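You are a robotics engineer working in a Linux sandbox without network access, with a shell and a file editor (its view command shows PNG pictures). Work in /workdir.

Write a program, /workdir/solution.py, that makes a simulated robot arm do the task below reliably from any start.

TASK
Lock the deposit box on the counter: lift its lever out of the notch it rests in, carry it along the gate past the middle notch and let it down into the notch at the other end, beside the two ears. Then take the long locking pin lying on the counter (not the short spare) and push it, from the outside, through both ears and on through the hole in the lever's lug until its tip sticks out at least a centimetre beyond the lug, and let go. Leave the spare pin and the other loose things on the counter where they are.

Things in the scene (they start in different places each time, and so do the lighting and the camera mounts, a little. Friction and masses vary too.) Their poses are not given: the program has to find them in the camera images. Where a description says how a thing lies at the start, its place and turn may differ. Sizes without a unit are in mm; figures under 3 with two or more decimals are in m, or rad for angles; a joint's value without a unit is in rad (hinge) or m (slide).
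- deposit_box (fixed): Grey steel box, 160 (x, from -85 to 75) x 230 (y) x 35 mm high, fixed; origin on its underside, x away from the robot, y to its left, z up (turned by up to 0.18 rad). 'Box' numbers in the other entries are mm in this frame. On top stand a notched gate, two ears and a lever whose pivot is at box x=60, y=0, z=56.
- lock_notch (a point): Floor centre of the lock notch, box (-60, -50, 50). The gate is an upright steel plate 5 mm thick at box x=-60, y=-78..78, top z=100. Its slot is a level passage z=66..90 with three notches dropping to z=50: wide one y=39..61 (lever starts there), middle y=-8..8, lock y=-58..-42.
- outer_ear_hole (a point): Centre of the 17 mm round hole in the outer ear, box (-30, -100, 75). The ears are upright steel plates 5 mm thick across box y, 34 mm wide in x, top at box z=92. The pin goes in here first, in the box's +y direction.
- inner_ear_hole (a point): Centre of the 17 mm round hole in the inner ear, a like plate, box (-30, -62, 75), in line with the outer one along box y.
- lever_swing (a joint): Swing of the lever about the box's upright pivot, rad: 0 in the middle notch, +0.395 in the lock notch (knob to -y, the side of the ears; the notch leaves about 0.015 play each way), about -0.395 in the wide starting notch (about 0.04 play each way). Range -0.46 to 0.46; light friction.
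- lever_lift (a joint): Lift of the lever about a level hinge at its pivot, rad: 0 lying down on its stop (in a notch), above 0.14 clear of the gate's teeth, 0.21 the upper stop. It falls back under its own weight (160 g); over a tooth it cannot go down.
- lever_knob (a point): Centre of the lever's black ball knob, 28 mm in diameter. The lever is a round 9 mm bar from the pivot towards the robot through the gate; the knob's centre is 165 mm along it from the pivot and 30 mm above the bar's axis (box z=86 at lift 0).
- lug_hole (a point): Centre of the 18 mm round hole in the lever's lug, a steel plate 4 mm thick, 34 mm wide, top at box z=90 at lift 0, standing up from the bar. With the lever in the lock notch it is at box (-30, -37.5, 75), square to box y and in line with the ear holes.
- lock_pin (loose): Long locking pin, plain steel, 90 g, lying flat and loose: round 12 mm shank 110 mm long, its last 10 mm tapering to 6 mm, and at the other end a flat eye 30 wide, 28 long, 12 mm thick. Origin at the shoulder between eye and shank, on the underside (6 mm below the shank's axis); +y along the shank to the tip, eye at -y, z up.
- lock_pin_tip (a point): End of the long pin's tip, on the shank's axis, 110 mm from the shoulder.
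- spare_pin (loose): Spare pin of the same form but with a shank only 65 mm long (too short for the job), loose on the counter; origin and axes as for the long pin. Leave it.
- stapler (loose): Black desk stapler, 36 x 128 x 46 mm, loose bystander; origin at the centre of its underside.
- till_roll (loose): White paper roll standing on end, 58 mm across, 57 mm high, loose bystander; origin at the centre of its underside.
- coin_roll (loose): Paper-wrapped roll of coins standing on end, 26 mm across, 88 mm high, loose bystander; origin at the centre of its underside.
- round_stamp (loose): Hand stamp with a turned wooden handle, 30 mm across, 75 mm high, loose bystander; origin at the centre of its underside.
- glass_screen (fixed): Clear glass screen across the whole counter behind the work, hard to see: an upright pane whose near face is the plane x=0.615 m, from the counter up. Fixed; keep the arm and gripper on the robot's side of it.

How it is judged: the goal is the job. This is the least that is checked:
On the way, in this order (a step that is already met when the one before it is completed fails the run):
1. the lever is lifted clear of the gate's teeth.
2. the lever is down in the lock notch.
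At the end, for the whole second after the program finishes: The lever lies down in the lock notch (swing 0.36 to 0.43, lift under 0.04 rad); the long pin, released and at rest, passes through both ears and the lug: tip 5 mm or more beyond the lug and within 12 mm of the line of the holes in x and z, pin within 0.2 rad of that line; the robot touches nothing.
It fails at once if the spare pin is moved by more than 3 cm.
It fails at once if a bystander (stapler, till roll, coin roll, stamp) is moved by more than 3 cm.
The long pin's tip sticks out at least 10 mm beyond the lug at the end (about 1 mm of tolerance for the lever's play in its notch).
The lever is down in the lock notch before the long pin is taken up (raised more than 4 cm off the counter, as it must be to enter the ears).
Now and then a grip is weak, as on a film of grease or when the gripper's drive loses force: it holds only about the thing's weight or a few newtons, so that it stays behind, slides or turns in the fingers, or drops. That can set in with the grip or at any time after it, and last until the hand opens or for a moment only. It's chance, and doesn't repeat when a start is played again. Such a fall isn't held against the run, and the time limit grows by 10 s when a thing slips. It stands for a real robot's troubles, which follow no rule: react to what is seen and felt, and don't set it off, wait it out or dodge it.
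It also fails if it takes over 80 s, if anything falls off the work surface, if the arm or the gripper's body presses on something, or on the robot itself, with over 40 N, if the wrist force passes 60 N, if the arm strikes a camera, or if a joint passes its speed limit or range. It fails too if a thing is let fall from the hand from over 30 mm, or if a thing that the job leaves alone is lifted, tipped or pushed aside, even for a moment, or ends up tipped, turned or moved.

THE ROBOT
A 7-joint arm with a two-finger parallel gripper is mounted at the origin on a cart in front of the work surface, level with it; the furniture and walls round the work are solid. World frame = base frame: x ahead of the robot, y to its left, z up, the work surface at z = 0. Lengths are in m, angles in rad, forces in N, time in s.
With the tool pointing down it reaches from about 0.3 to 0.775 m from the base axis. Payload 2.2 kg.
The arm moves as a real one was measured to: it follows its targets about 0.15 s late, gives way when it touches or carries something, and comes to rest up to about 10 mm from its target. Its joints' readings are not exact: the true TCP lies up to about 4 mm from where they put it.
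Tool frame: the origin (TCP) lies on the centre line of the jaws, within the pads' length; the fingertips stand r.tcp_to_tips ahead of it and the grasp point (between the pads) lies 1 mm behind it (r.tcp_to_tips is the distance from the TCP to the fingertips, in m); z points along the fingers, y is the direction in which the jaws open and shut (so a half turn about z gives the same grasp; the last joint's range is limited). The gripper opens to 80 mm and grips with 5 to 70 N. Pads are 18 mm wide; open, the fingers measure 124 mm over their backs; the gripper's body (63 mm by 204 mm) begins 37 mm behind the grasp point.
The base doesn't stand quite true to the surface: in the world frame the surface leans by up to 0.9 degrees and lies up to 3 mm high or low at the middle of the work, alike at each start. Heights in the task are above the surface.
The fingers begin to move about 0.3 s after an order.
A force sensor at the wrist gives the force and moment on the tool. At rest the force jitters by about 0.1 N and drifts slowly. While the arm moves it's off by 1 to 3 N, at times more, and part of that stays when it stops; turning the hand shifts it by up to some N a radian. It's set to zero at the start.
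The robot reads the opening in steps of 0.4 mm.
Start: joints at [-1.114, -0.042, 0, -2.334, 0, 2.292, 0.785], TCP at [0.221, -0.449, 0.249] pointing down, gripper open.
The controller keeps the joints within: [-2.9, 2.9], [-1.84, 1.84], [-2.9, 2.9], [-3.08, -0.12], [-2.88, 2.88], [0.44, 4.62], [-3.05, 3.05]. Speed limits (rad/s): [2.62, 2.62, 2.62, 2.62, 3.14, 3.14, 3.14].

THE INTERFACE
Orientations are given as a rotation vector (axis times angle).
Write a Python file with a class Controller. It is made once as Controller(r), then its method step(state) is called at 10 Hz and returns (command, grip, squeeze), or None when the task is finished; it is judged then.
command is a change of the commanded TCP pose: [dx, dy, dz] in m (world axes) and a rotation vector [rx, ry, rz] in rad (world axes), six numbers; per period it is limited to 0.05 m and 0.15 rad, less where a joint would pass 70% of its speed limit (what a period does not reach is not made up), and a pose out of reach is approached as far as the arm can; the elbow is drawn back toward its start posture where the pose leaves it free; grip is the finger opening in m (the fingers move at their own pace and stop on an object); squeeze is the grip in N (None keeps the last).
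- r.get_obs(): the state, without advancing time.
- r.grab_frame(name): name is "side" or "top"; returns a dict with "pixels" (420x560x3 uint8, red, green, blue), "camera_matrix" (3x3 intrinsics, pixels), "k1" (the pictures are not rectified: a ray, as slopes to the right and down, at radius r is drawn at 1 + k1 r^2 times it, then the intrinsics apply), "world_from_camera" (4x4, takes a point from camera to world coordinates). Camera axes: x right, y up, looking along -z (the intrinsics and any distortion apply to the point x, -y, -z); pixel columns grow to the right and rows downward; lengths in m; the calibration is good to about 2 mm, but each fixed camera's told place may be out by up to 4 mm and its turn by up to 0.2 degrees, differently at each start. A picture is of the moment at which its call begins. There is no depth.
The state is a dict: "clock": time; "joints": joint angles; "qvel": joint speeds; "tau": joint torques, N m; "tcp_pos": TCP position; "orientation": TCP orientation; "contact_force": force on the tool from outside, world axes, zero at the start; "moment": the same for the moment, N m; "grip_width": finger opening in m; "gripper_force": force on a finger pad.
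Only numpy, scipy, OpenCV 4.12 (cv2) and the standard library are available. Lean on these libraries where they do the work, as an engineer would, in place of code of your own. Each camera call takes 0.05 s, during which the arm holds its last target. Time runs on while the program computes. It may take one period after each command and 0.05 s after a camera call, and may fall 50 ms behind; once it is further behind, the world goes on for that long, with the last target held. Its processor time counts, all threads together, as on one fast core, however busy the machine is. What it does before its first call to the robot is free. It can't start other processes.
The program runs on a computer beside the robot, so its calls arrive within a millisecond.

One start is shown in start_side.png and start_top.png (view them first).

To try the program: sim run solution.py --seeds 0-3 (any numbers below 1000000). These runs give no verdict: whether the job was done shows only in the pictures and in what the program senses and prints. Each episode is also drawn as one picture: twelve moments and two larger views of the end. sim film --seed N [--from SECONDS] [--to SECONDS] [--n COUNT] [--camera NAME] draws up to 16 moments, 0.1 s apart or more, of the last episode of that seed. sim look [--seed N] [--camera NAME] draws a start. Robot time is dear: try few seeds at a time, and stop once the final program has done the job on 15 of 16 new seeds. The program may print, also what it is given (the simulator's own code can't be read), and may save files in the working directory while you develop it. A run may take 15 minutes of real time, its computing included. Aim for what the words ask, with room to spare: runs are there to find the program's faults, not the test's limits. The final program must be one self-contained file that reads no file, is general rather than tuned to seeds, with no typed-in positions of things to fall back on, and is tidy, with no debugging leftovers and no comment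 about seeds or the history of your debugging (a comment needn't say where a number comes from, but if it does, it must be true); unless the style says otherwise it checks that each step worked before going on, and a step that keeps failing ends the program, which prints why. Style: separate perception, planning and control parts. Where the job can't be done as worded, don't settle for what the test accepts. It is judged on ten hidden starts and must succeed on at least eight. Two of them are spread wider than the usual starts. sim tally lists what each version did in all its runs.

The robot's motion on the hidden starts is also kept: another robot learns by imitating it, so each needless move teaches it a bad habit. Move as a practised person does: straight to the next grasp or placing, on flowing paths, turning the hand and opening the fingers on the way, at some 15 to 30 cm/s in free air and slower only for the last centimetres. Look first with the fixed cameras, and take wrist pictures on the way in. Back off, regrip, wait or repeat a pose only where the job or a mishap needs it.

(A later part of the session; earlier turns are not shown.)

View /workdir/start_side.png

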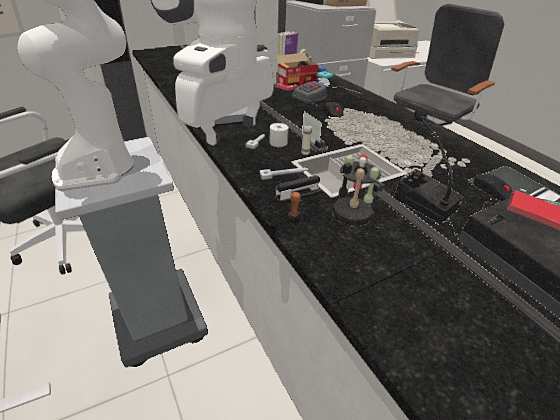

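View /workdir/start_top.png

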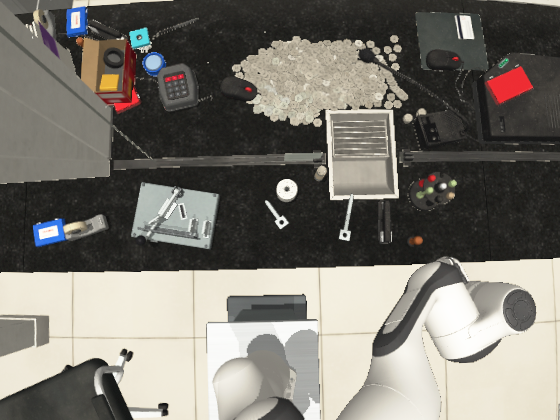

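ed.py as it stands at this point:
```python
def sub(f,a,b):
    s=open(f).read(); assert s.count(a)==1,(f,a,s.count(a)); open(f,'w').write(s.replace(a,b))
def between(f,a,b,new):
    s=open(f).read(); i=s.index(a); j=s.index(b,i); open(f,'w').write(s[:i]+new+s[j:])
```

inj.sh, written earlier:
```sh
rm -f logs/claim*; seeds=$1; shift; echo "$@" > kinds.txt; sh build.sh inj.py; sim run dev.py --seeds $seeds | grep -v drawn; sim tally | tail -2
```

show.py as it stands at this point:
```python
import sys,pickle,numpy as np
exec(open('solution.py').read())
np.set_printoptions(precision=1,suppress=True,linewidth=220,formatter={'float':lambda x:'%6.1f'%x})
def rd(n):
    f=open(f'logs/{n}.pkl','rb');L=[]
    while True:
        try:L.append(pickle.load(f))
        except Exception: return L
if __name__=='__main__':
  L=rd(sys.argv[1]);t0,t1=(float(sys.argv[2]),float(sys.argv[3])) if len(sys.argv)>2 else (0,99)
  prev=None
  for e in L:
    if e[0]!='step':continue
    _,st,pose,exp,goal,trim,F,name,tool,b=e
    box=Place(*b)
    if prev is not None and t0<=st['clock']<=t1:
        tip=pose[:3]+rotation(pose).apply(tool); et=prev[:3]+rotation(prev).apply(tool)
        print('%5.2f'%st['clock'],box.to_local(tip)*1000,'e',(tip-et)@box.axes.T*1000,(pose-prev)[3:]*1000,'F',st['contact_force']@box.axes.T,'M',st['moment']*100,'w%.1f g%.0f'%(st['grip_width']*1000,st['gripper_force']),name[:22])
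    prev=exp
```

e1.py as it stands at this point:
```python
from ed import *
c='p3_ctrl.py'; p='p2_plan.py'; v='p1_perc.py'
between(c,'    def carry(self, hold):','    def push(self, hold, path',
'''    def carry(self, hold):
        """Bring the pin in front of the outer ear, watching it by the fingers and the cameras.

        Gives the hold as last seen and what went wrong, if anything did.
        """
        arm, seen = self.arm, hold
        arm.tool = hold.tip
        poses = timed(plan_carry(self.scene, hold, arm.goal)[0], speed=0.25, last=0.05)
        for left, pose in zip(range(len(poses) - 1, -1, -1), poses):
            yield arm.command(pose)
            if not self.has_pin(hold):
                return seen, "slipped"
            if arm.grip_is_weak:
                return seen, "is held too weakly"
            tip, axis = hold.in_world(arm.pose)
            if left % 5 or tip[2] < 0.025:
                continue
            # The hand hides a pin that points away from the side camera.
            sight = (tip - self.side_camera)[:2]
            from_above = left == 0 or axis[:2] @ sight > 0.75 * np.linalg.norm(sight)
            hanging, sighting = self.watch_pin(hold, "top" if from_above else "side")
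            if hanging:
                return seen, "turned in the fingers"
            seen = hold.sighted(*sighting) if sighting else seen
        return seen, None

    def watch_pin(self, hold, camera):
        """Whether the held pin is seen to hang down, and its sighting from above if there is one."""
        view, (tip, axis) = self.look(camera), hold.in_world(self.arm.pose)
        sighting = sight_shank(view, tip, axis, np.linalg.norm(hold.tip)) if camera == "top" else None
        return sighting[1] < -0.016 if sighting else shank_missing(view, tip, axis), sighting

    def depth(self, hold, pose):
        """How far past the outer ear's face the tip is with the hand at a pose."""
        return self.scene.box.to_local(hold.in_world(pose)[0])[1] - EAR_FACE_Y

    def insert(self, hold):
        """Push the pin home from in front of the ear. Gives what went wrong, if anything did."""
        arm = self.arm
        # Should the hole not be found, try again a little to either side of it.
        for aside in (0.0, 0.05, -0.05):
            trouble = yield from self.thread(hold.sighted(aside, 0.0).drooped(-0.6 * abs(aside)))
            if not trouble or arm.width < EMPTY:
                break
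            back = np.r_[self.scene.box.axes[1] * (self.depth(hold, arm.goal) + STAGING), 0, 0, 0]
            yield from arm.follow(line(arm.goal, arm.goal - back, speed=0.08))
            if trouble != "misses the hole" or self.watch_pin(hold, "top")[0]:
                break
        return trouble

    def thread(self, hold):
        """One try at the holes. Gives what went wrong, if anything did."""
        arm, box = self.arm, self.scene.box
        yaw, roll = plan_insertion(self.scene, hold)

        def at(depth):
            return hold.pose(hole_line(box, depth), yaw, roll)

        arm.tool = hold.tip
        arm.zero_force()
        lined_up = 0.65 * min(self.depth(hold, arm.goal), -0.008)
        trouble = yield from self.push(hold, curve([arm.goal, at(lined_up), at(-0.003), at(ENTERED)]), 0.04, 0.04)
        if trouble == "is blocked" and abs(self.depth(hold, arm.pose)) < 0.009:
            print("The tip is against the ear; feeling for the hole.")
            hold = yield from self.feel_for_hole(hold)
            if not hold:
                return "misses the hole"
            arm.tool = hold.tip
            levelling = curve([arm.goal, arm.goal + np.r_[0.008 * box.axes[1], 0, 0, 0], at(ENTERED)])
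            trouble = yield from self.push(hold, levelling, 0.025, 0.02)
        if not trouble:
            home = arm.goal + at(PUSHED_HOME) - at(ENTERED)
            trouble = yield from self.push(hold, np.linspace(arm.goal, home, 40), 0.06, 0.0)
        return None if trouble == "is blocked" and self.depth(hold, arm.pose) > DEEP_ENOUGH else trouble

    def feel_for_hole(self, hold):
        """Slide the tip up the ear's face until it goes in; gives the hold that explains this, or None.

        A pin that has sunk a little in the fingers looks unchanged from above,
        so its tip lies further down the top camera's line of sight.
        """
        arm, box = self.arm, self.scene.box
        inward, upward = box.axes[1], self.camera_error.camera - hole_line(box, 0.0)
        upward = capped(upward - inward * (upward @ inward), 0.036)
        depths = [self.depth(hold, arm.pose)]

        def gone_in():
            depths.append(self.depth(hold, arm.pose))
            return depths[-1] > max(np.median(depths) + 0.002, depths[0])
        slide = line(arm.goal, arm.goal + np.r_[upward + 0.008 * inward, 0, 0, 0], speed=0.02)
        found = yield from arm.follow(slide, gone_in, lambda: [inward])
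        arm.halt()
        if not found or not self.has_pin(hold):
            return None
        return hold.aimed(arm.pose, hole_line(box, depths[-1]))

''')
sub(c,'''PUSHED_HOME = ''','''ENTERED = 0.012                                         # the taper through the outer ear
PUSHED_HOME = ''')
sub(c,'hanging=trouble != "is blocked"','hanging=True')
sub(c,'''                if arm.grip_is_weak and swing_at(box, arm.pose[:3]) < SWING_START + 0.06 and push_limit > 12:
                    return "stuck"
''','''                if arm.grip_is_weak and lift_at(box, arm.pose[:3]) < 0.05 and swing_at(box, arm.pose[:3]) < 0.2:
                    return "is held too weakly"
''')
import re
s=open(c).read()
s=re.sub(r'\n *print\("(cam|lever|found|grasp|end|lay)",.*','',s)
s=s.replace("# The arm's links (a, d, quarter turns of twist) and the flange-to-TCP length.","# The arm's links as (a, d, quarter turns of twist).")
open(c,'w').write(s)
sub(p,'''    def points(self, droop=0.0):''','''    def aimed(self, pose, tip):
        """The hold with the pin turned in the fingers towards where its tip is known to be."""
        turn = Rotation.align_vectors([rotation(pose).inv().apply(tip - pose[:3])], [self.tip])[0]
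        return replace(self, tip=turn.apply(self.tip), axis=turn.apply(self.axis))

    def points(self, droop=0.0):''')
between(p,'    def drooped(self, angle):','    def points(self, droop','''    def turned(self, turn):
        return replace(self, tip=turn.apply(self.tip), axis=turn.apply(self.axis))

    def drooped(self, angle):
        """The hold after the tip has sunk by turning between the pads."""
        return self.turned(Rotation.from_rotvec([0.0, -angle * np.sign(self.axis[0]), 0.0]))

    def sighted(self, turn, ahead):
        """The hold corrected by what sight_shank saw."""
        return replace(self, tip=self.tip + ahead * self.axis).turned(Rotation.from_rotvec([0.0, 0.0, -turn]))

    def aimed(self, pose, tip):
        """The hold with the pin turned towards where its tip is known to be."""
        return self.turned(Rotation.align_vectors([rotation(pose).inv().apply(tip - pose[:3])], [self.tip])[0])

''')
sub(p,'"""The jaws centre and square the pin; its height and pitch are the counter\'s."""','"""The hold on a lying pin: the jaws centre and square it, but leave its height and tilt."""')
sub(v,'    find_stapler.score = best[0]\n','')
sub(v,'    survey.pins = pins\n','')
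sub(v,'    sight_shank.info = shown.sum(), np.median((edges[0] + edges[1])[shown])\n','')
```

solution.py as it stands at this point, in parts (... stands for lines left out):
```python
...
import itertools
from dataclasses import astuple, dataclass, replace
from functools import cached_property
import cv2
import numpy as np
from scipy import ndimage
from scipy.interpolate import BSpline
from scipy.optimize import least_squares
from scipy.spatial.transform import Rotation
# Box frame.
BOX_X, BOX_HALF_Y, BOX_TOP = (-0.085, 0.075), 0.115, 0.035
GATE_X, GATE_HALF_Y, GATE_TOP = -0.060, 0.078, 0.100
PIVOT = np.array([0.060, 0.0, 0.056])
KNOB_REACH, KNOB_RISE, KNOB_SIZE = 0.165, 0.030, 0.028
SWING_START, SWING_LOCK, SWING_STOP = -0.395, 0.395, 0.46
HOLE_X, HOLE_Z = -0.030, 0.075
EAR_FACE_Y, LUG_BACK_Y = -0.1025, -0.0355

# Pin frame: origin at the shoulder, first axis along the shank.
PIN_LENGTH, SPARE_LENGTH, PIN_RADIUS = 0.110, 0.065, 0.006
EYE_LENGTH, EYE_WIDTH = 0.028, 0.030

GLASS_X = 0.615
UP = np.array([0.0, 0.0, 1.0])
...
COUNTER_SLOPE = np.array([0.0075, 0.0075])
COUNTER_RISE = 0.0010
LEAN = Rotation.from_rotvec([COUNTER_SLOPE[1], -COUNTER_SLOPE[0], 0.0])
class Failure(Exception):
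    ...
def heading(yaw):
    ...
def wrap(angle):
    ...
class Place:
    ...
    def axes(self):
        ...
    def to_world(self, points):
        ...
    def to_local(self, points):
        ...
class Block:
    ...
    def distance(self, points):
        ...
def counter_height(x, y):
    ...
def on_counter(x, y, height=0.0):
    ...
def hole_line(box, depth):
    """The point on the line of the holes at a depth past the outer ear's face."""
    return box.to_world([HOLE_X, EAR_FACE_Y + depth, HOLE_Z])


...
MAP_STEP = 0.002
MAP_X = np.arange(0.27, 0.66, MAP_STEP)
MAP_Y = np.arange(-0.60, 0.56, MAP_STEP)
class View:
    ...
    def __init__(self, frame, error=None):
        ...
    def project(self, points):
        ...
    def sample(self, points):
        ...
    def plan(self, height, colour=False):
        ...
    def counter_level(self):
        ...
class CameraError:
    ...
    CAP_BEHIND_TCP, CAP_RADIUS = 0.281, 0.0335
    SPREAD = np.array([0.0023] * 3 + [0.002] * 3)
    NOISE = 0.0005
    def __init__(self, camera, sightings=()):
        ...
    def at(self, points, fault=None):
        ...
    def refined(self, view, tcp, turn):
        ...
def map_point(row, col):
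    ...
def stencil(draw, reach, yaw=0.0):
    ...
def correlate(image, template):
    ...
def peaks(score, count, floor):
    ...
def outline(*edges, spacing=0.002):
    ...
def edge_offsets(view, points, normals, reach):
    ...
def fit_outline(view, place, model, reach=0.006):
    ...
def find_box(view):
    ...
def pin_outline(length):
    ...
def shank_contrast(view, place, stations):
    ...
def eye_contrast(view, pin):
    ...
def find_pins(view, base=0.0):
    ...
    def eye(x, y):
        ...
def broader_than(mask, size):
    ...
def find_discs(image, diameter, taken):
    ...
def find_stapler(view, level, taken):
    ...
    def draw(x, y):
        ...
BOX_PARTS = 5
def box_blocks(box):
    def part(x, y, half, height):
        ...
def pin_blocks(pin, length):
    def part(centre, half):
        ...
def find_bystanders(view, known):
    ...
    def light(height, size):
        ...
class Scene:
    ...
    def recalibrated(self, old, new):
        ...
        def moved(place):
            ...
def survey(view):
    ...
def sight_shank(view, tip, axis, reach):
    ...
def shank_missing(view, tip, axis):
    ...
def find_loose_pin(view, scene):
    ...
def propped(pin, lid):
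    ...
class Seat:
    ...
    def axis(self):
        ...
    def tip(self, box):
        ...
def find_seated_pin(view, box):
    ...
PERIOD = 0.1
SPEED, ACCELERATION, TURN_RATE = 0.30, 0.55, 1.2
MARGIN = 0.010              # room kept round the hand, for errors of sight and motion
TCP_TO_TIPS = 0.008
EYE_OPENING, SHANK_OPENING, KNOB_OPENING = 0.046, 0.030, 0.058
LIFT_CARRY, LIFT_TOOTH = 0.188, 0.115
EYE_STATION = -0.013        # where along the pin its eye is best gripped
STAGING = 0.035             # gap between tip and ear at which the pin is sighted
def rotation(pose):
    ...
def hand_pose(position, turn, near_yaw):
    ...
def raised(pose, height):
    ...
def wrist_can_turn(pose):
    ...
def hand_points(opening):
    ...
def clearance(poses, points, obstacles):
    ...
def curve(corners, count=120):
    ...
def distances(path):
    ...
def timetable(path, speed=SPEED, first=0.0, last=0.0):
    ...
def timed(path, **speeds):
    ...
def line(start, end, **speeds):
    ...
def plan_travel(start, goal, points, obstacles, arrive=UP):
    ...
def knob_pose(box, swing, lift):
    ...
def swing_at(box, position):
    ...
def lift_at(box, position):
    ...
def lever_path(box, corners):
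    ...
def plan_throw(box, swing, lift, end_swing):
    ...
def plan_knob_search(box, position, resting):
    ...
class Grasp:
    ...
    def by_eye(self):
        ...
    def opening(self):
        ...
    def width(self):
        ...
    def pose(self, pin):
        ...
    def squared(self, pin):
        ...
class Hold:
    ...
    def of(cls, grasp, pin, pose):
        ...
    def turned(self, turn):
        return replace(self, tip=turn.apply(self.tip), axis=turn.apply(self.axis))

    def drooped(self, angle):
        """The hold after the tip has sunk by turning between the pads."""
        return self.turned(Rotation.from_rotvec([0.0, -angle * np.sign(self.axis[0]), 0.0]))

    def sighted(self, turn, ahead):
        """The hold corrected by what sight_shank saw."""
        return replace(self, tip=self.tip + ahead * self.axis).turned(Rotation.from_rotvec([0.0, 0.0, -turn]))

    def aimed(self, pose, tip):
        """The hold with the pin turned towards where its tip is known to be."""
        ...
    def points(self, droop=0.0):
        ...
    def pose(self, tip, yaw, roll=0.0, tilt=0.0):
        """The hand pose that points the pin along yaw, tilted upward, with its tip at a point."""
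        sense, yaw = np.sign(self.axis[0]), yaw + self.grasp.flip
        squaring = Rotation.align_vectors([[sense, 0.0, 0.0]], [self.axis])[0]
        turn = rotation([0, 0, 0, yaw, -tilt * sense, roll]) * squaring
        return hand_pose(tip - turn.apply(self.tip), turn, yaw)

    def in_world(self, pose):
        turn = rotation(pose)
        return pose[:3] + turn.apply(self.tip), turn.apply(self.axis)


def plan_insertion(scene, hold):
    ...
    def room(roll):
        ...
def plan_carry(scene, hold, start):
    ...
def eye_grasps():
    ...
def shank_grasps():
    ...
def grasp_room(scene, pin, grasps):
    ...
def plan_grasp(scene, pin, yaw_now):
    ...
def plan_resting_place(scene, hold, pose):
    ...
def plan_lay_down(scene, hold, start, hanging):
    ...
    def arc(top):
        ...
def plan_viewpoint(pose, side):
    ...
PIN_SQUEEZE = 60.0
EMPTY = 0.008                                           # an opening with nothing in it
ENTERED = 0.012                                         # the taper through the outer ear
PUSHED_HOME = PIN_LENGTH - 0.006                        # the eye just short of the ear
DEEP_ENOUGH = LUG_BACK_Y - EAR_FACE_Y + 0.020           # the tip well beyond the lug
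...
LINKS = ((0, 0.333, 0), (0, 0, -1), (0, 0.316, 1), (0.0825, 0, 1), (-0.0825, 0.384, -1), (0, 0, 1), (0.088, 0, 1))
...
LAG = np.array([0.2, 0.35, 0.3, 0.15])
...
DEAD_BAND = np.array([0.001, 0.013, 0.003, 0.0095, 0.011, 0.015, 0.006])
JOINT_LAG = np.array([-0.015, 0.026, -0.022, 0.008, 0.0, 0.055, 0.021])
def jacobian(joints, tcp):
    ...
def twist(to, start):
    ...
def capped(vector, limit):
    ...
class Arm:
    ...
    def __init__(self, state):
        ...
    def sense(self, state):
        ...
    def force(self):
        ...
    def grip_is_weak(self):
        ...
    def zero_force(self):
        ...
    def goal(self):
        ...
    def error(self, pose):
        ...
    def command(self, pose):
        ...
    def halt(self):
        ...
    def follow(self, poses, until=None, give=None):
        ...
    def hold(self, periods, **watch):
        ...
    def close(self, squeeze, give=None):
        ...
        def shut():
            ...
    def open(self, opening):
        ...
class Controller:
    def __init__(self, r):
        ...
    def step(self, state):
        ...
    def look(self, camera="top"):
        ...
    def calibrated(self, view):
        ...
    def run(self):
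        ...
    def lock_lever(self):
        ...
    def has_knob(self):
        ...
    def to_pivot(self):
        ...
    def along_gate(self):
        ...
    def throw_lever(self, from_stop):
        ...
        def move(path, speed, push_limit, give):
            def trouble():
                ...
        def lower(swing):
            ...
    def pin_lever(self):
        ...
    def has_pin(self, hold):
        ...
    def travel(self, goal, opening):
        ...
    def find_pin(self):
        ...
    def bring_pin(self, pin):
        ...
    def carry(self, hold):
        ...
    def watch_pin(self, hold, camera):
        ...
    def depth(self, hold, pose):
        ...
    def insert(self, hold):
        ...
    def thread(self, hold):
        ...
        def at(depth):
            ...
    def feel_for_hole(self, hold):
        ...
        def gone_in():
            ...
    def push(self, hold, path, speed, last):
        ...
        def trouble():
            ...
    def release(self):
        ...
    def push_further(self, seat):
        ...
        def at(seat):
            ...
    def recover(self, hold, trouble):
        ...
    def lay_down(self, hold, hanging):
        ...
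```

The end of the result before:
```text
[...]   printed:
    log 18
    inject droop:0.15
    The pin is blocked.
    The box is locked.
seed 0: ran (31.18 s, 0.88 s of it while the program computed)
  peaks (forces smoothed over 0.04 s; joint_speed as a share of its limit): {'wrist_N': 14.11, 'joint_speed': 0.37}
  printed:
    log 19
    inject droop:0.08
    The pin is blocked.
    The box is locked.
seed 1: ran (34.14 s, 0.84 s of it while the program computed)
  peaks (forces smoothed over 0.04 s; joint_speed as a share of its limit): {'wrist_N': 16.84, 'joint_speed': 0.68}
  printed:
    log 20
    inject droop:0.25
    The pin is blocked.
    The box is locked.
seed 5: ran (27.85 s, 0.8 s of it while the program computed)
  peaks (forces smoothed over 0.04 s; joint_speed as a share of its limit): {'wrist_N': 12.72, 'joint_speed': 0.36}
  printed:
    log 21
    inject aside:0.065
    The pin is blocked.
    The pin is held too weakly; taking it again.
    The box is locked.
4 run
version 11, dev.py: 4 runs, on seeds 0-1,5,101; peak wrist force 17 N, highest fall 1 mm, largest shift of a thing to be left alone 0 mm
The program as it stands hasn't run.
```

```bash
cd /workdir; for n in 18 19 20 21; do echo == $n; python3 show.py $n | grep -n "insert" | awk 'NR%2==0' | head -22 | cut -c1-150; done
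```

```text
== 18
130:14.20 [ -38.3 -141.7   94.1] e [  -2.6   -0.6    2.3] [   1.4  -14.2   -6.5] F [   0.6   -1.6   -1.1] M [   3.1   72.1    1.4] w29.5 g60 bring_pin
132:14.40 [ -30.3 -137.8   88.4] e [   3.2   -6.4    2.5] [   4.6  -16.7  -20.6] F [   1.9   -4.1   -0.1] M [  -6.8   65.9   -8.4] w29.5 g60 bring_pin
134:14.60 [ -26.8 -121.8   76.5] e [   4.4    2.1   -2.2] [   6.3  -17.2   -3.3] F [  -0.1   -2.0   -0.5] M [  17.6   69.7   -3.2] w29.5 g60 bring_pin
136:14.80 [ -26.8 -113.5   73.7] e [   3.4    2.6   -1.8] [  -5.1   -4.0    4.9] F [  -0.4   -1.5   -1.1] M [  23.4   66.8   -2.8] w29.5 g60 bring_pin
138:15.00 [ -28.9 -111.5   74.8] e [   1.1   -3.1   -0.2] [ -13.7    2.2    4.6] F [   0.7   -2.2   -1.5] M [  18.8   67.1   -5.9] w29.5 g60 bring_pin
140:15.20 [ -30.9 -103.8   75.1] e [  -0.9   -3.2    0.1] [  -8.0    0.3    2.8] F [   0.6   -2.6   -1.1] M [  20.5   68.5   -5.2] w29.5 g60 bring_pin
142:15.40 [ -30.8  -97.8   75.1] e [  -0.8   -5.2    0.1] [  -9.6    0.6    0.0] F [  -0.6   -7.7   -0.4] M [ -90.1   80.3  -39.2] w29.5 g60 bring_pin
144:15.60 [ -30.4  -97.1   74.9] e [  -0.4  -14.3   -0.1] [ -20.7    6.4   -1.6] F [  -2.0  -16.4    0.5] M [-274.0  102.2  -99.8] w29.5 g60 bring_pin
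146:15.80 [ -30.9  -98.1   74.7] e [  -0.5    1.8   -0.2] [   0.3    7.1   -1.0] F [   0.0   -2.4   -1.1] M [  25.7   68.5   -3.8] w29.5 g60 bring_pin
148:16.00 [ -33.2 -110.4   74.7] e [  -2.8    1.2   -0.2] [   9.1    9.2   -0.4] F [   0.3   -3.0   -1.1] M [  22.6   63.2   -4.0] w29.5 g60 bring_pin
150:16.20 [ -36.5 -123.7   72.1] e [  -6.1    2.1   -2.7] [   7.4    5.4   10.9] F [  -0.1   -2.5   -1.0] M [  20.8   71.1   -6.2] w29.5 g60 bring_pin
223:23.78 [ -35.7 -137.2   76.0] e [  -5.7    4.3    0.2] [ -11.5  -17.7   20.5] F [  -0.3   -1.5   -1.5] M [   0.1   68.0   -2.3] w29.5 g60 bring_pin
225:23.98 [ -33.6 -133.0   74.5] e [  -3.6   -0.9   -0.5] [  -0.5   -7.0    8.0] F [  -0.4   -2.2   -0.3] M [  -9.0   67.7   -4.5] w29.5 g60 bring_pin
227:24.18 [ -29.9 -124.3   75.7] e [   0.1   -0.1    0.7] [  11.8    0.0   -5.3] F [   0.1   -2.1   -0.6] M [  -5.1   65.9   -2.4] w29.5 g60 bring_pin
229:24.38 [ -28.8 -117.5   75.9] e [   1.2   -1.2    0.9] [  15.1    3.1   -7.8] F [   0.1   -2.5   -1.3] M [  -4.1   68.3   -2.6] w29.5 g60 bring_pin
231:24.58 [ -27.8 -112.2   75.6] e [   2.2   -3.7    0.6] [   7.0    0.3   -5.4] F [  -0.1   -2.9   -1.0] M [  -7.3   69.9   -4.8] w29.5 g60 bring_pin
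233:24.78 [ -26.7 -103.4   74.9] e [   3.3   -2.7   -0.1] [   1.6   -0.2   -3.8] F [   1.4   -2.2   -2.0] M [  -6.0   68.0   -3.3] w29.5 g60 bring_pin
235:24.98 [ -26.7  -93.4   73.8] e [   3.3   -0.8   -1.2] [   0.5    0.3   -2.8] F [   0.2   -2.9   -1.0] M [  -4.7   67.8   -3.7] w29.5 g60 bring_pin
237:25.18 [ -27.5  -82.3   73.4] e [   2.5    0.6   -1.6] [   1.6   -1.1   -1.2] F [   0.3   -3.7   -1.0] M [  -5.0   68.2   -3.2] w29.5 g60 bring_pin
239:25.38 [ -28.1  -71.1   74.6] e [   1.9    0.5   -0.4] [   2.3   -2.0   -1.4] F [   0.5   -3.6   -0.4] M [  -5.5   67.9   -3.7] w29.5 g60 bring_pin
241:25.58 [ -29.0  -60.8   75.3] e [   1.0   -0.6    0.3] [   0.5   -4.1   -1.2] F [   0.9   -2.6   -0.8] M [  -4.7   67.2   -4.2] w29.5 g60 bring_pin
243:25.78 [ -29.6  -50.5   74.9] e [   0.4   -1.6   -0.1] [  -0.6   -4.6    0.4] F [  -0.5   -3.2   -1.4] M [  -6.1   67.9   -4.9] w29.5 g60 bring_pin
== 19
178:18.98 [ -34.6 -138.9   84.6] e [  -3.3    1.2    0.1] [   9.6    1.7   -6.9] F [   1.5   -0.6   -1.5] M [  -3.8    8.9    0.9] w29.5 g60 bring_pin
180:19.18 [ -30.4 -129.2   83.8] e [   0.4    1.5    2.7] [  -2.5    7.9    2.4] F [   0.7   -0.8   -0.1] M [  -1.7    8.1    0.0] w29.5 g60 bring_pin
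182:19.38 [ -32.4 -121.8   78.3] e [  -2.1    1.3    1.2] [  -3.5    6.1   -3.3] F [   1.1   -0.4   -1.4] M [   6.3    9.2    0.9] w29.5 g60 bring_pin
184:19.58 [ -33.8 -117.1   72.6] e [  -3.8   -1.5   -2.6] [   1.2    0.8   -8.0] F [   1.6   -0.2   -1.5] M [   7.3    8.8    1.3] w29.5 g60 bring_pin
186:19.78 [ -30.4 -110.9   72.0] e [  -0.4   -2.9   -3.0] [  -2.3    0.1   -4.7] F [   1.7   -0.4   -1.3] M [   6.2    6.4    0.2] w29.5 g60 bring_pin
188:19.98 [ -28.4 -102.7   73.2] e [   1.6   -2.3   -1.8] [  -7.3   -1.2   -1.1] F [   1.5   -0.9   -1.2] M [   7.7    6.0    0.5] w29.5 g60 bring_pin
190:20.18 [ -28.7  -99.6   72.5] e [   1.3   -7.0   -2.5] [ -10.3   -7.0   -4.8] F [   1.5   -7.0    0.1] M [-122.8   27.4  -12.3] w29.5 g60 bring_pin
192:20.38 [ -28.5  -99.3   71.3] e [   0.1    0.5   -0.7] [  -1.5   -5.6   -3.6] F [   1.2  -11.8    1.3] M [-216.1   54.0  -18.7] w29.5 g60 bring_pin
194:20.58 [ -26.5 -106.2   70.9] e [   2.1    0.4   -1.0] [  -5.9   -8.3   -2.8] F [   2.0   -0.2   -1.1] M [  14.9    4.2    0.9] w29.5 g60 bring_pin
196:20.78 [ -25.1 -119.5   71.0] e [   3.5    0.7   -1.0] [  -5.1   -7.9   -0.3] F [   0.8   -1.4   -0.9] M [   8.8    4.9    0.9] w29.5 g60 bring_pin
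239:25.18 [ -41.1 -145.5   73.2] e [  -8.4    2.0   -1.7] [   4.9    3.1   -7.0] F [   1.3   -0.7   -1.1] M [  -0.7    7.9    0.3] w29.5 g60 bring_pin
241:25.43 [ -33.6 -138.5   74.8] e [  -2.6   -3.2   -0.1] [   5.7    2.1   -2.7] F [   1.2   -0.5   -1.0] M [  -9.7    9.8    0.5] w29.5 g60 bring_pin
243:25.63 [ -30.2 -129.2   74.3] e [   0.2   -1.9   -0.7] [   5.3    0.9   -2.7] F [   1.4   -0.9   -1.0] M [  -7.2    8.4   -0.6] w29.5 g60 bring_pin
245:25.83 [ -30.2 -118.0   73.6] e [  -0.1    1.6   -1.4] [   3.1    0.9   -3.8] F [   1.7   -0.3   -0.6] M [  -1.6   10.1    1.2] w29.5 g60 bring_pin
247:26.03 [ -29.3 -113.6   73.8] e [   0.7   -1.6   -1.2] [  -2.5   -0.5   -2.7] F [   1.5   -1.0   -0.6] M [  -7.6   10.0   -0.4] w29.5 g60 bring_pin
249:26.23 [ -29.5 -106.6   74.3] e [   0.5   -2.3   -0.7] [  -3.1   -0.8   -1.6] F [   1.3   -0.8   -1.0] M [  -6.8   10.5   -0.4] w29.5 g60 bring_pin
251:26.43 [ -30.6  -97.1   74.9] e [  -0.6   -0.5   -0.1] [  -0.9   -0.2   -1.4] F [   1.7   -1.1   -1.1] M [  -4.4   10.5    0.4] w29.5 g60 bring_pin
253:26.63 [ -30.8  -88.6   75.1] e [  -0.8   -0.5    0.1] [  -0.7   -0.1   -1.5] F [   0.9    0.0   -1.0] M [  -8.1   10.2   -0.4] w29.5 g60 bring_pin
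255:26.83 [ -31.1  -77.2   74.8] e [  -1.1    0.1   -0.2] [  -0.6    0.3   -2.7] F [   0.0   -0.4   -1.2] M [  -4.8    9.5    0.4] w29.5 g60 bring_pin
257:27.03 [ -31.2  -67.2   74.3] e [  -1.2   -1.2   -0.7] [  -0.3    0.2   -3.5] F [   1.3   -1.1   -0.3] M [  -6.9   10.3    0.6] w29.5 g60 bring_pin
259:27.23 [ -31.3  -55.9   74.3] e [  -1.3   -1.2   -0.7] [   0.4    0.3   -3.6] F [   1.4   -0.2   -1.5] M [  -5.7    9.6    0.2] w29.5 g60 bring_pin
261:27.43 [ -31.4  -44.3   74.3] e [  -1.4   -1.0   -0.7] [   0.8    0.3   -3.8] F [   1.4   -0.7   -0.7] M [  -6.0    9.7    0.7] w29.5 g60 bring_pin
== 20
173:18.54 [ -32.9 -146.7  104.2] e [   0.0    0.6    0.3] [   7.3   12.7   -5.5] F [  -1.3    0.1   -0.5] M [  -3.3   33.0    1.1] w29.5 g60 bring_pin
175:18.74 [ -31.6 -144.8   97.8] e [   0.3   -8.1    3.2] [  -6.8   29.4  -14.8] F [  -1.0   -1.5    0.2] M [ -12.3   18.1   -2.1] w29.5 g60 bring_pin
177:18.94 [ -40.6 -124.9   84.0] e [  -9.8    3.6    1.2] [   1.1   55.8  -39.6] F [  -1.1    0.4   -0.6] M [  21.6   32.4    0.0] w29.5 g60 bring_pin
179:19.14 [ -43.1 -118.8   71.4] e [ -13.0    1.9   -5.0] [  11.6   36.5  -39.6] F [  -0.9   -0.2   -1.3] M [  28.7   30.9    0.8] w29.5 g60 bring_pin
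181:19.34 [ -35.9 -120.9   70.1] e [  -5.9   -8.1   -4.9] [  -4.0   11.5  -20.2] F [  -0.8   -0.2   -1.0] M [  26.1   27.5   -1.4] w29.5 g60 bring_pin
183:19.54 [ -32.2 -112.5   72.5] e [  -2.2   -7.6   -2.5] [  -5.1    9.4   -7.6] F [  -0.8   -1.1   -0.7] M [  30.4   30.4   -0.8] w29.5 g60 bring_pin
185:19.74 [ -31.9 -100.6   73.3] e [  -1.9   -3.7   -1.7] [  -2.8   10.7   -3.6] F [  -1.0   -0.2   -0.3] M [  32.8   33.1   -0.1] w29.5 g60 bring_pin
187:19.94 [ -32.1  -95.4   73.3] e [  -2.1   -7.4   -1.7] [  -7.2    7.2   -6.2] F [  -1.0   -6.0   -0.2] M [-107.8   14.4  -24.5] w29.5 g60 bring_pin
189:20.14 [ -31.4  -94.7   73.5] e [   0.5    0.8    0.0] [  -1.0   -4.0   -2.0] F [  -2.4  -10.1    0.7] M [-209.9   26.9  -35.3] w29.5 g60 bring_pin
191:20.34 [ -29.3 -101.6   74.2] e [   2.6    0.1    0.8] [   8.3   -6.9    1.7] F [  -0.1    0.7   -0.4] M [  39.5   29.3    1.9] w29.5 g60 bring_pin
193:20.54 [ -29.6 -116.8   73.3] e [   2.3   -1.9   -0.2] [  10.4   -4.9    0.5] F [  -0.2    0.4   -0.0] M [  29.4   32.3   -0.3] w29.5 g60 bring_pin
195:20.74 [ -30.2 -126.1   73.4] e [   1.7    1.3   -0.1] [   8.3    1.3   -3.6] F [  -0.9   -0.0   -0.7] M [  30.7   32.9   -0.7] w29.5 g60 bring_pin
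269:28.29 [ -37.9 -144.4   77.5] e [  -5.1   -2.9    2.9] [   7.5   25.7   -9.9] F [  -0.5   -0.7   -0.8] M [ -13.6   27.9   -0.4] w29.5 g60 bring_pin
271:28.49 [ -32.9 -139.6   78.0] e [  -1.3   -7.6    3.2] [   5.0   17.5   -4.2] F [   0.6   -1.1   -0.4] M [ -18.2   26.4   -1.2] w29.5 g60 bring_pin
273:28.69 [ -26.8 -124.5   78.8] e [   3.8   -0.3    3.9] [   5.1   12.1    3.5] F [  -0.4   -0.1   -0.7] M [  -6.1   24.0    0.1] w29.5 g60 bring_pin
275:28.89 [ -28.1 -115.2   76.7] e [   2.0    1.1    1.7] [   3.1    8.5    0.4] F [  -0.5   -0.2   -0.4] M [  -8.4   28.8   -0.7] w29.5 g60 bring_pin
277:29.09 [ -29.7 -110.1   75.1] e [   0.3   -1.6    0.1] [   2.1    6.0   -2.7] F [  -0.6   -0.7   -1.2] M [ -12.2   27.5   -0.8] w29.5 g60 bring_pin
279:29.29 [ -29.4 -101.9   74.7] e [   0.6   -1.2   -0.3] [   2.8    5.2   -2.9] F [  -1.1   -0.7   -1.0] M [  -9.7   27.2   -0.6] w29.5 g60 bring_pin
281:29.49 [ -29.4  -93.2   74.1] e [   0.6   -0.6   -0.9] [   3.1    4.1   -3.1] F [  -0.8   -0.3   -1.2] M [ -11.0   27.7   -0.6] w29.5 g60 bring_pin
283:29.69 [ -29.3  -83.0   73.8] e [   0.7   -0.2   -1.2] [   2.4    4.6   -4.0] F [  -0.1    0.1   -1.4] M [  -8.8   27.1   -1.1] w29.5 g60 bring_pin
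285:29.89 [ -29.1  -73.6   73.7] e [   0.9   -2.0   -1.3] [   1.2    5.6   -4.4] F [   0.0   -0.3   -0.6] M [ -11.0   26.9   -0.3] w29.5 g60 bring_pin
287:30.09 [ -28.9  -63.9   73.7] e [   1.1   -3.6   -1.3] [  -0.1    6.4   -4.9] F [  -0.4    0.1   -1.2] M [ -11.4   27.1   -1.0] w29.5 g60 bring_pin
== 21
132:14.35 [ -41.6 -142.4   74.2] e [  -2.6   -0.6    0.3] [   6.8   -6.7   -4.9] F [   0.3   -1.7   -1.4] M [ -19.1   27.4    7.3] w29.5 g60 bring_pin
134:14.55 [ -35.7 -137.3   75.0] e [   0.1   -5.1    0.7] [  -4.3   -6.8   -6.0] F [  -0.1   -2.7   -0.0] M [ -25.3   29.2    4.0] w29.5 g60 bring_pin
136:14.75 [ -30.7 -123.2   75.7] e [   1.3    1.1    1.0] [  -0.7   -6.2   -6.6] F [   0.1   -0.9   -0.9] M [ -14.9   28.8    6.2] w29.5 g60 bring_pin
138:14.95 [ -29.4 -115.1   75.3] e [   0.9    1.4    0.3] [   3.0   -2.8   -5.9] F [   0.3   -2.0   -1.2] M [ -17.6   30.2    5.4] w29.5 g60 bring_pin
140:15.15 [ -29.4 -109.2   74.9] e [   0.6   -0.6   -0.1] [   5.1   -0.4   -5.6] F [   0.1   -1.7   -0.8] M [ -19.2   28.4    5.1] w29.5 g60 bring_pin
142:15.35 [ -29.4 -100.8   74.9] e [   0.6   -0.1   -0.1] [   3.9   -1.4   -5.3] F [  -0.0   -3.9   -1.4] M [ -72.6   33.7   -1.1] w29.5 g60 bring_pin
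144:15.55 [ -29.0 -100.3   74.4] e [   1.0   -7.7   -0.6] [  -0.0    2.2   -5.4] F [  -1.8  -10.3   -0.6] M [-189.8   79.7   -2.8] w29.5 g60 bring_pin
146:15.75 [ -28.5 -101.7   73.9] e [   0.5    1.2   -0.4] [  -4.6    2.8   -0.0] F [  -0.5   -0.7   -1.6] M [  -7.3   30.1    8.2] w29.5 g60 bring_pin
148:15.95 [ -27.8 -117.2   73.6] e [   1.2   -3.4   -0.8] [ -10.4    6.4   -0.5] F [  -0.8   -2.1   -1.6] M [ -20.3   31.0    4.5] w29.5 g60 bring_pin
150:16.15 [ -28.4 -127.5   73.6] e [   0.5   -0.7   -0.8] [  -7.3    7.0   -0.5] F [   0.1   -2.5   -0.5] M [ -17.3   29.3    5.0] w29.5 g60 bring_pin
206:21.90 [ -35.3 -146.3   73.3] e [  -2.5   -0.2   -1.4] [  12.7   -3.9    7.0] F [   0.2   -1.5   -0.7] M [ -17.1   25.6    5.2] w29.5 g60 bring_pin
208:22.10 [ -31.1 -142.2   76.4] e [   0.8   -5.7    1.6] [   4.3   -4.5   -1.0] F [   1.0   -2.4   -0.9] M [ -24.8   27.4    3.9] w29.5 g60 bring_pin
210:22.30 [ -28.7 -126.6   77.3] e [   2.1    1.9    2.4] [   2.7   -5.4   -2.1] F [   0.3   -0.7   -1.0] M [ -12.5   26.3    5.9] w29.5 g60 bring_pin
212:22.50 [ -28.4 -119.0   76.5] e [   1.7    1.7    1.5] [   0.1   -2.7   -0.2] F [  -0.3   -2.3   -0.6] M [ -17.1   28.1    5.5] w29.5 g60 bring_pin
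214:22.70 [ -29.3 -113.9   75.6] e [   0.7   -1.2    0.6] [  -1.2   -0.8    1.9] F [  -0.0   -1.5   -0.5] M [ -19.0   26.5    5.0] w29.5 g60 bring_pin
216:22.90 [ -29.7 -104.9   75.4] e [   0.3   -0.2    0.4] [  -0.2   -0.9    1.6] F [  -0.6   -1.5   -0.7] M [ -17.8   27.2    5.9] w29.5 g60 bring_pin
218:23.10 [ -29.9  -96.5   75.4] e [   0.1    0.3    0.4] [   0.4   -1.0    1.0] F [   0.4   -2.2   -1.3] M [ -16.2   27.3    5.7] w29.5 g60 bring_pin
220:23.30 [ -30.2  -88.2   75.3] e [  -0.2   -0.2    0.3] [   0.0   -0.9    0.8] F [  -1.4   -1.9   -1.5] M [ -21.0   27.4    5.4] w29.5 g60 bring_pin
222:23.50 [ -31.0  -76.2   75.3] e [  -1.0    1.0    0.3] [   0.4   -2.0    1.0] F [  -0.1   -0.8   -0.8] M [ -15.8   28.2    6.1] w29.5 g60 bring_pin
224:23.70 [ -30.0  -66.2   76.5] e [   0.0   -0.3    1.5] [   0.5   -2.9   -2.6] F [  -1.1   -2.3   -1.7] M [ -19.6   27.8    5.2] w29.5 g60 bring_pin
226:23.90 [ -29.1  -54.8   77.8] e [   0.9   -0.2    2.8] [   1.1   -4.3   -6.7] F [  -0.2   -1.2   -0.9] M [ -21.2   25.0    5.1] w29.5 g60 bring_pin
228:24.10 [ -31.9  -43.3   75.7] e [  -1.9   -0.0    0.7] [   1.5   -4.9   -2.2] F [   0.4   -2.6   -0.8] M [ -19.8   22.6    4.6] w29.5 g60 bring_pin
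```

```bash
cd /workdir; sed -i 's/name\[:22\]/name[10:45]/' show.py; python3 show.py 19 19.9 21.5 | cut -c1-30,120-; grep -n "def insert\|def thread\|def depth\|def feel" dev.py; sed -n 1255,1295p dev.py
```

```text
19.98 [ -28.4 -102.7   73.2] e   0.5] w29.5 g60 insert/insert/thread/push/follow
20.08 [ -28.7  -99.7   73.0] e -11.0] w29.5 g60 insert/insert/thread/push/follow
20.18 [ -28.7  -99.6   72.5] e -12.3] w29.5 g60 insert/insert/thread/push/follow
20.28 [ -28.6  -99.3   72.0] e -20.3] w29.5 g60 insert/insert/follow
20.38 [ -28.5  -99.3   71.3] e -18.7] w29.5 g60 insert/insert/follow
20.48 [ -27.9 -100.5   71.1] e   1.1] w29.5 g60 insert/insert/follow
20.58 [ -26.5 -106.2   70.9] e   0.9] w29.5 g60 insert/insert/follow
20.68 [ -25.0 -113.7   71.0] e   0.5] w29.5 g60 insert/insert/follow
20.78 [ -25.1 -119.5   71.0] e   0.9] w29.5 g60 insert/insert/follow
20.88 [ -26.1 -123.9   70.9] e   0.3] w29.5 g60 insert/insert/follow
20.98 [ -29.5 -253.3   77.8] e   0.4] w29.5 g60 recover/lay_down/follow
21.08 [ -30.3 -257.7   77.8] e  -0.8] w29.9 g10 recover/lay_down/follow
21.18 [ -34.7 -259.7   75.7] e  -0.4] w29.9 g10 recover/lay_down/follow
21.28 [ -45.0 -258.7   70.0] e  -1.4] w29.9 g10 recover/lay_down/follow
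21.38 [ -56.4 -255.6   61.3] e  -0.9] w29.9 g10 recover/lay_down/follow
21.48 [ -64.3 -253.0   52.1] e  -0.1] w29.9 g10 recover/lay_down/follow
1250:    def depth(self, hold, pose):
1254:    def insert(self, hold):
1268:    def thread(self, hold):
1293:    def feel_for_hole(self, hold):
1420:    def insert(s,hold):
        """Push the pin home from in front of the ear. Gives what went wrong, if anything did."""
        arm = self.arm
        # Should the hole not be found, try again a little to either side of it.
        for aside in (0.0, 0.05, -0.05):
            trouble = yield from self.thread(hold.sighted(aside, 0.0).drooped(-0.6 * abs(aside)))
            if not trouble or arm.width < EMPTY:
                break
            back = np.r_[self.scene.box.axes[1] * (self.depth(hold, arm.goal) + STAGING), 0, 0, 0]
            yield from arm.follow(line(arm.goal, arm.goal - back, speed=0.08))
            if trouble != "misses the hole" or self.watch_pin(hold, "top")[0]:
                break
        return trouble

    def thread(self, hold):
        """One try at the holes. Gives what went wrong, if anything did."""
        arm, box = self.arm, self.scene.box
        yaw, roll = plan_insertion(self.scene, hold)

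        def at(depth):
            return hold.pose(hole_line(box, depth), yaw, roll)

        arm.tool = hold.tip
        arm.zero_force()
        lined_up = 0.65 * min(self.depth(hold, arm.goal), -0.008)
        trouble = yield from self.push(hold, curve([arm.goal, at(lined_up), at(-0.003), at(ENTERED)]), 0.04, 0.04)
        if trouble == "is blocked" and abs(self.depth(hold, arm.pose)) < 0.009:
            print("The tip is against the ear; feeling for the hole.")
            hold = yield from self.feel_for_hole(hold)
            if not hold:
                return "misses the hole"
            arm.tool = hold.tip
            levelling = curve([arm.goal, arm.goal + np.r_[0.008 * box.axes[1], 0, 0, 0], at(ENTERED)])
            trouble = yield from self.push(hold, levelling, 0.025, 0.02)
        if not trouble:
            home = arm.goal + at(PUSHED_HOME) - at(ENTERED)
            trouble = yield from self.push(hold, np.linspace(arm.goal, home, 40), 0.06, 0.0)
        return None if trouble == "is blocked" and self.depth(hold, arm.pose) > DEEP_ENOUGH else trouble

    def feel_for_hole(self, hold):
        """Slide the tip up the ear's face until it goes in; gives the hold that explains this, or None.
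```

```bash
cd /workdir; sed -n 1293,1330p dev.py; grep -n "EAR_FACE_Y" dev.py
```

```text
    def feel_for_hole(self, hold):
        """Slide the tip up the ear's face until it goes in; gives the hold that explains this, or None.

        A pin that has sunk a little in the fingers looks unchanged from above,
        so its tip lies further down the top camera's line of sight.
        """
        arm, box = self.arm, self.scene.box
        inward, upward = box.axes[1], self.camera_error.camera - hole_line(box, 0.0)
        upward = capped(upward - inward * (upward @ inward), 0.036)
        depths = [self.depth(hold, arm.pose)]

        def gone_in():
            depths.append(self.depth(hold, arm.pose))
            return depths[-1] > max(np.median(depths) + 0.002, depths[0])
        slide = line(arm.goal, arm.goal + np.r_[upward + 0.008 * inward, 0, 0, 0], speed=0.02)
        found = yield from arm.follow(slide, gone_in, lambda: [inward])
        arm.halt()
        if not found or not self.has_pin(hold):
            return None
        return hold.aimed(arm.pose, hole_line(box, depths[-1]))

    def push(self, hold, path, speed, last):
        """Move the pin along the holes, giving way to them sideways."""
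        arm, box = self.arm, self.scene.box

        def trouble():
            if not self.has_pin(hold):
                return "slipped"
            sideways, back, _ = box.axes @ arm.force
            return "is blocked" if -back > 9 or abs(sideways) > 11 else None
        first = min(np.linalg.norm((arm.wanted[-1] - arm.wanted[-2])[:3]) / PERIOD, speed)
        stop = yield from arm.follow(timed(path, speed=speed, first=first, last=last), trouble, lambda: [box.axes[0], UP])
        if stop:
            arm.halt()
        return stop

    def release(self):
        """Let go, draw back out of the camera's way and give the pin's seat if it is seen to be home."""
27:EAR_FACE_Y, LUG_BACK_Y = -0.1025, -0.0355
102:    return box.to_world([HOLE_X, EAR_FACE_Y + depth, HOLE_Z])
903:DEEP_ENOUGH = LUG_BACK_Y - EAR_FACE_Y + 0.020           # the tip well beyond the lug
1252:        return self.scene.box.to_local(hold.in_world(pose)[0])[1] - EAR_FACE_Y
1437:            if s.kind=='pushloose' and 'push' in names and s.scene.box.to_local(a.pose[:3]+rotation(a.pose).apply(a.tool))[1]-EAR_FACE_Y>s.args[0]:
```

```bash
cd /workdir; cat > t.py <<'E'
exec(open('show.py').read().split("if __name__")[0])
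for e in rd(19):
    if e[0]=='step' and 20.0<e[1]['clock']<20.5:
        box=Place(*e[-1]); print(e[1]['clock'], (box.to_local(e[2][:3]+rotation(e[2]).apply(e[8]))[1]-EAR_FACE_Y)*1e3,(box.to_local(e[4][:3]+rotation(e[4]).apply(e[8]))[1]-EAR_FACE_Y)*1e3, e[6], e[7])
E
python3 t.py; grep -n "def in_world" -A4 dev.py; grep -n "def sighted" -B6 -A10 dev.py
```

```text
20.0833 2.822040092426606 17.31581351964549 [  -0.0   -5.6   -0.7] bring_pin/insert/insert/thread/push/follow
20.1833 2.9298556755075893 22.972390552361553 [  -0.6   -8.6    1.0] bring_pin/insert/insert/thread/push/follow
20.2833 3.1741222562604587 -0.3202977930490125 [  -1.9  -13.9    2.1] bring_pin/insert/insert/follow
20.3833 3.1715145558473683 -7.567480849762151 [  -1.7  -13.3    2.1] bring_pin/insert/insert/follow
20.4833 1.9718380936656066 -15.127153553498474 [   0.2   -1.2   -0.0] bring_pin/insert/insert/follow
769:    def in_world(self, pose):
770-        turn = rotation(pose)
771-        return pose[:3] + turn.apply(self.tip), turn.apply(self.axis)
772-
773-
742-        return replace(self, tip=turn.apply(self.tip), axis=turn.apply(self.axis))
743-
744-    def drooped(self, angle):
745-        """The hold after the tip has sunk by turning between the pads."""
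746-        return self.turned(Rotation.from_rotvec([0.0, -angle * np.sign(self.axis[0]), 0.0]))
747-
748:    def sighted(self, turn, ahead):
749-        """The hold corrected by what sight_shank saw."""
750-        return replace(self, tip=self.tip + ahead * self.axis).turned(Rotation.from_rotvec([0.0, 0.0, -turn]))
751-
752-    def aimed(self, pose, tip):
753-        """The hold with the pin turned towards where its tip is known to be."""
754-        return self.turned(Rotation.align_vectors([rotation(pose).inv().apply(tip - pose[:3])], [self.tip])[0])
755-
756-    def points(self, droop=0.0):
757-        """Points on the hand and the underside of the pin, which may hang by up to droop."""
758-        back = np.linspace(0, PIN_LENGTH + EYE_LENGTH, 9)[:, None]
```

```bash
cd /workdir; cat > e2.py <<'E'
from ed import *
c='p3_ctrl.py'
between(c,'''        arm.tool = hold.tip
        arm.zero_force()
        lined_up''','''        return None if trouble == "is blocked" and self.depth''','''        def push_home(way, speed):
            arm.tool = hold.tip
            stop = yield from self.push(hold, curve([arm.goal, *way, at(ENTERED)]), speed, speed)
            home = arm.goal + at(PUSHED_HOME) - at(ENTERED)
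            return stop or (yield from self.push(hold, np.linspace(arm.goal, home, 40), 0.06, 0.0))

        arm.zero_force()
        trouble = yield from push_home([at(0.65 * min(self.depth(hold, arm.goal), -0.008)), at(-0.003)], 0.04)
        if trouble == "is blocked" and abs(self.depth(hold, arm.pose)) < 0.010:
            print("The tip is against the ear; feeling for the hole.")
            hold = yield from self.feel_for_hole(hold)
            if not hold:
                return "misses the hole"
            trouble = yield from push_home([arm.goal + np.r_[0.008 * box.axes[1], 0, 0, 0]], 0.025)
''')
E
python3 e2.py; sh inj.sh 101,0,1,5 droop:0.15 droop:0.08 droop:0.25 aside:0.065
```

```text
seed 101: ran (21.58 s, 0.88 s of it while the program computed)
  peaks (forces smoothed over 0.04 s; joint_speed as a share of its limit): {'wrist_N': 13.35, 'joint_speed': 0.71}
  printed:
    log 23
    inject droop:0.08
    The tip is against the ear; feeling for the hole.
    The box is locked.
seed 0: ran (29.72 s, 0.78 s of it while the program computed)
  peaks (forces smoothed over 0.04 s; joint_speed as a share of its limit): {'wrist_N': 12.96, 'joint_speed': 0.57}
  printed:
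    log 22
    inject droop:0.15
    The pin is held too weakly.
    The tip is against the ear; feeling for the hole.
    The box is locked.
seed 1: ran (29.14 s, 0.79 s of it while the program computed)
  peaks (forces smoothed over 0.04 s; joint_speed as a share of its limit): {'wrist_N': 16.79, 'joint_speed': 0.68}
  printed:
    log 24
    inject droop:0.25
    The pin is held too weakly; taking it again.
    The tip is against the ear; feeling for the hole.
    The box is locked.
seed 5: ran (22.79 s, 0.79 s of it while the program computed)
  peaks (forces smoothed over 0.04 s; joint_speed as a share of its limit): {'wrist_N': 14.34, 'joint_speed': 0.36}
  printed:
    log 25
    inject aside:0.065
    The tip is against the ear; feeling for the hole.
    The box is locked.
4 run
version 12, dev.py: 4 runs, on seeds 0-1,5,101; peak wrist force 17 N, highest fall 1 mm, largest shift of a thing to be left alone 0 mm
The program as it stands hasn't run.
```

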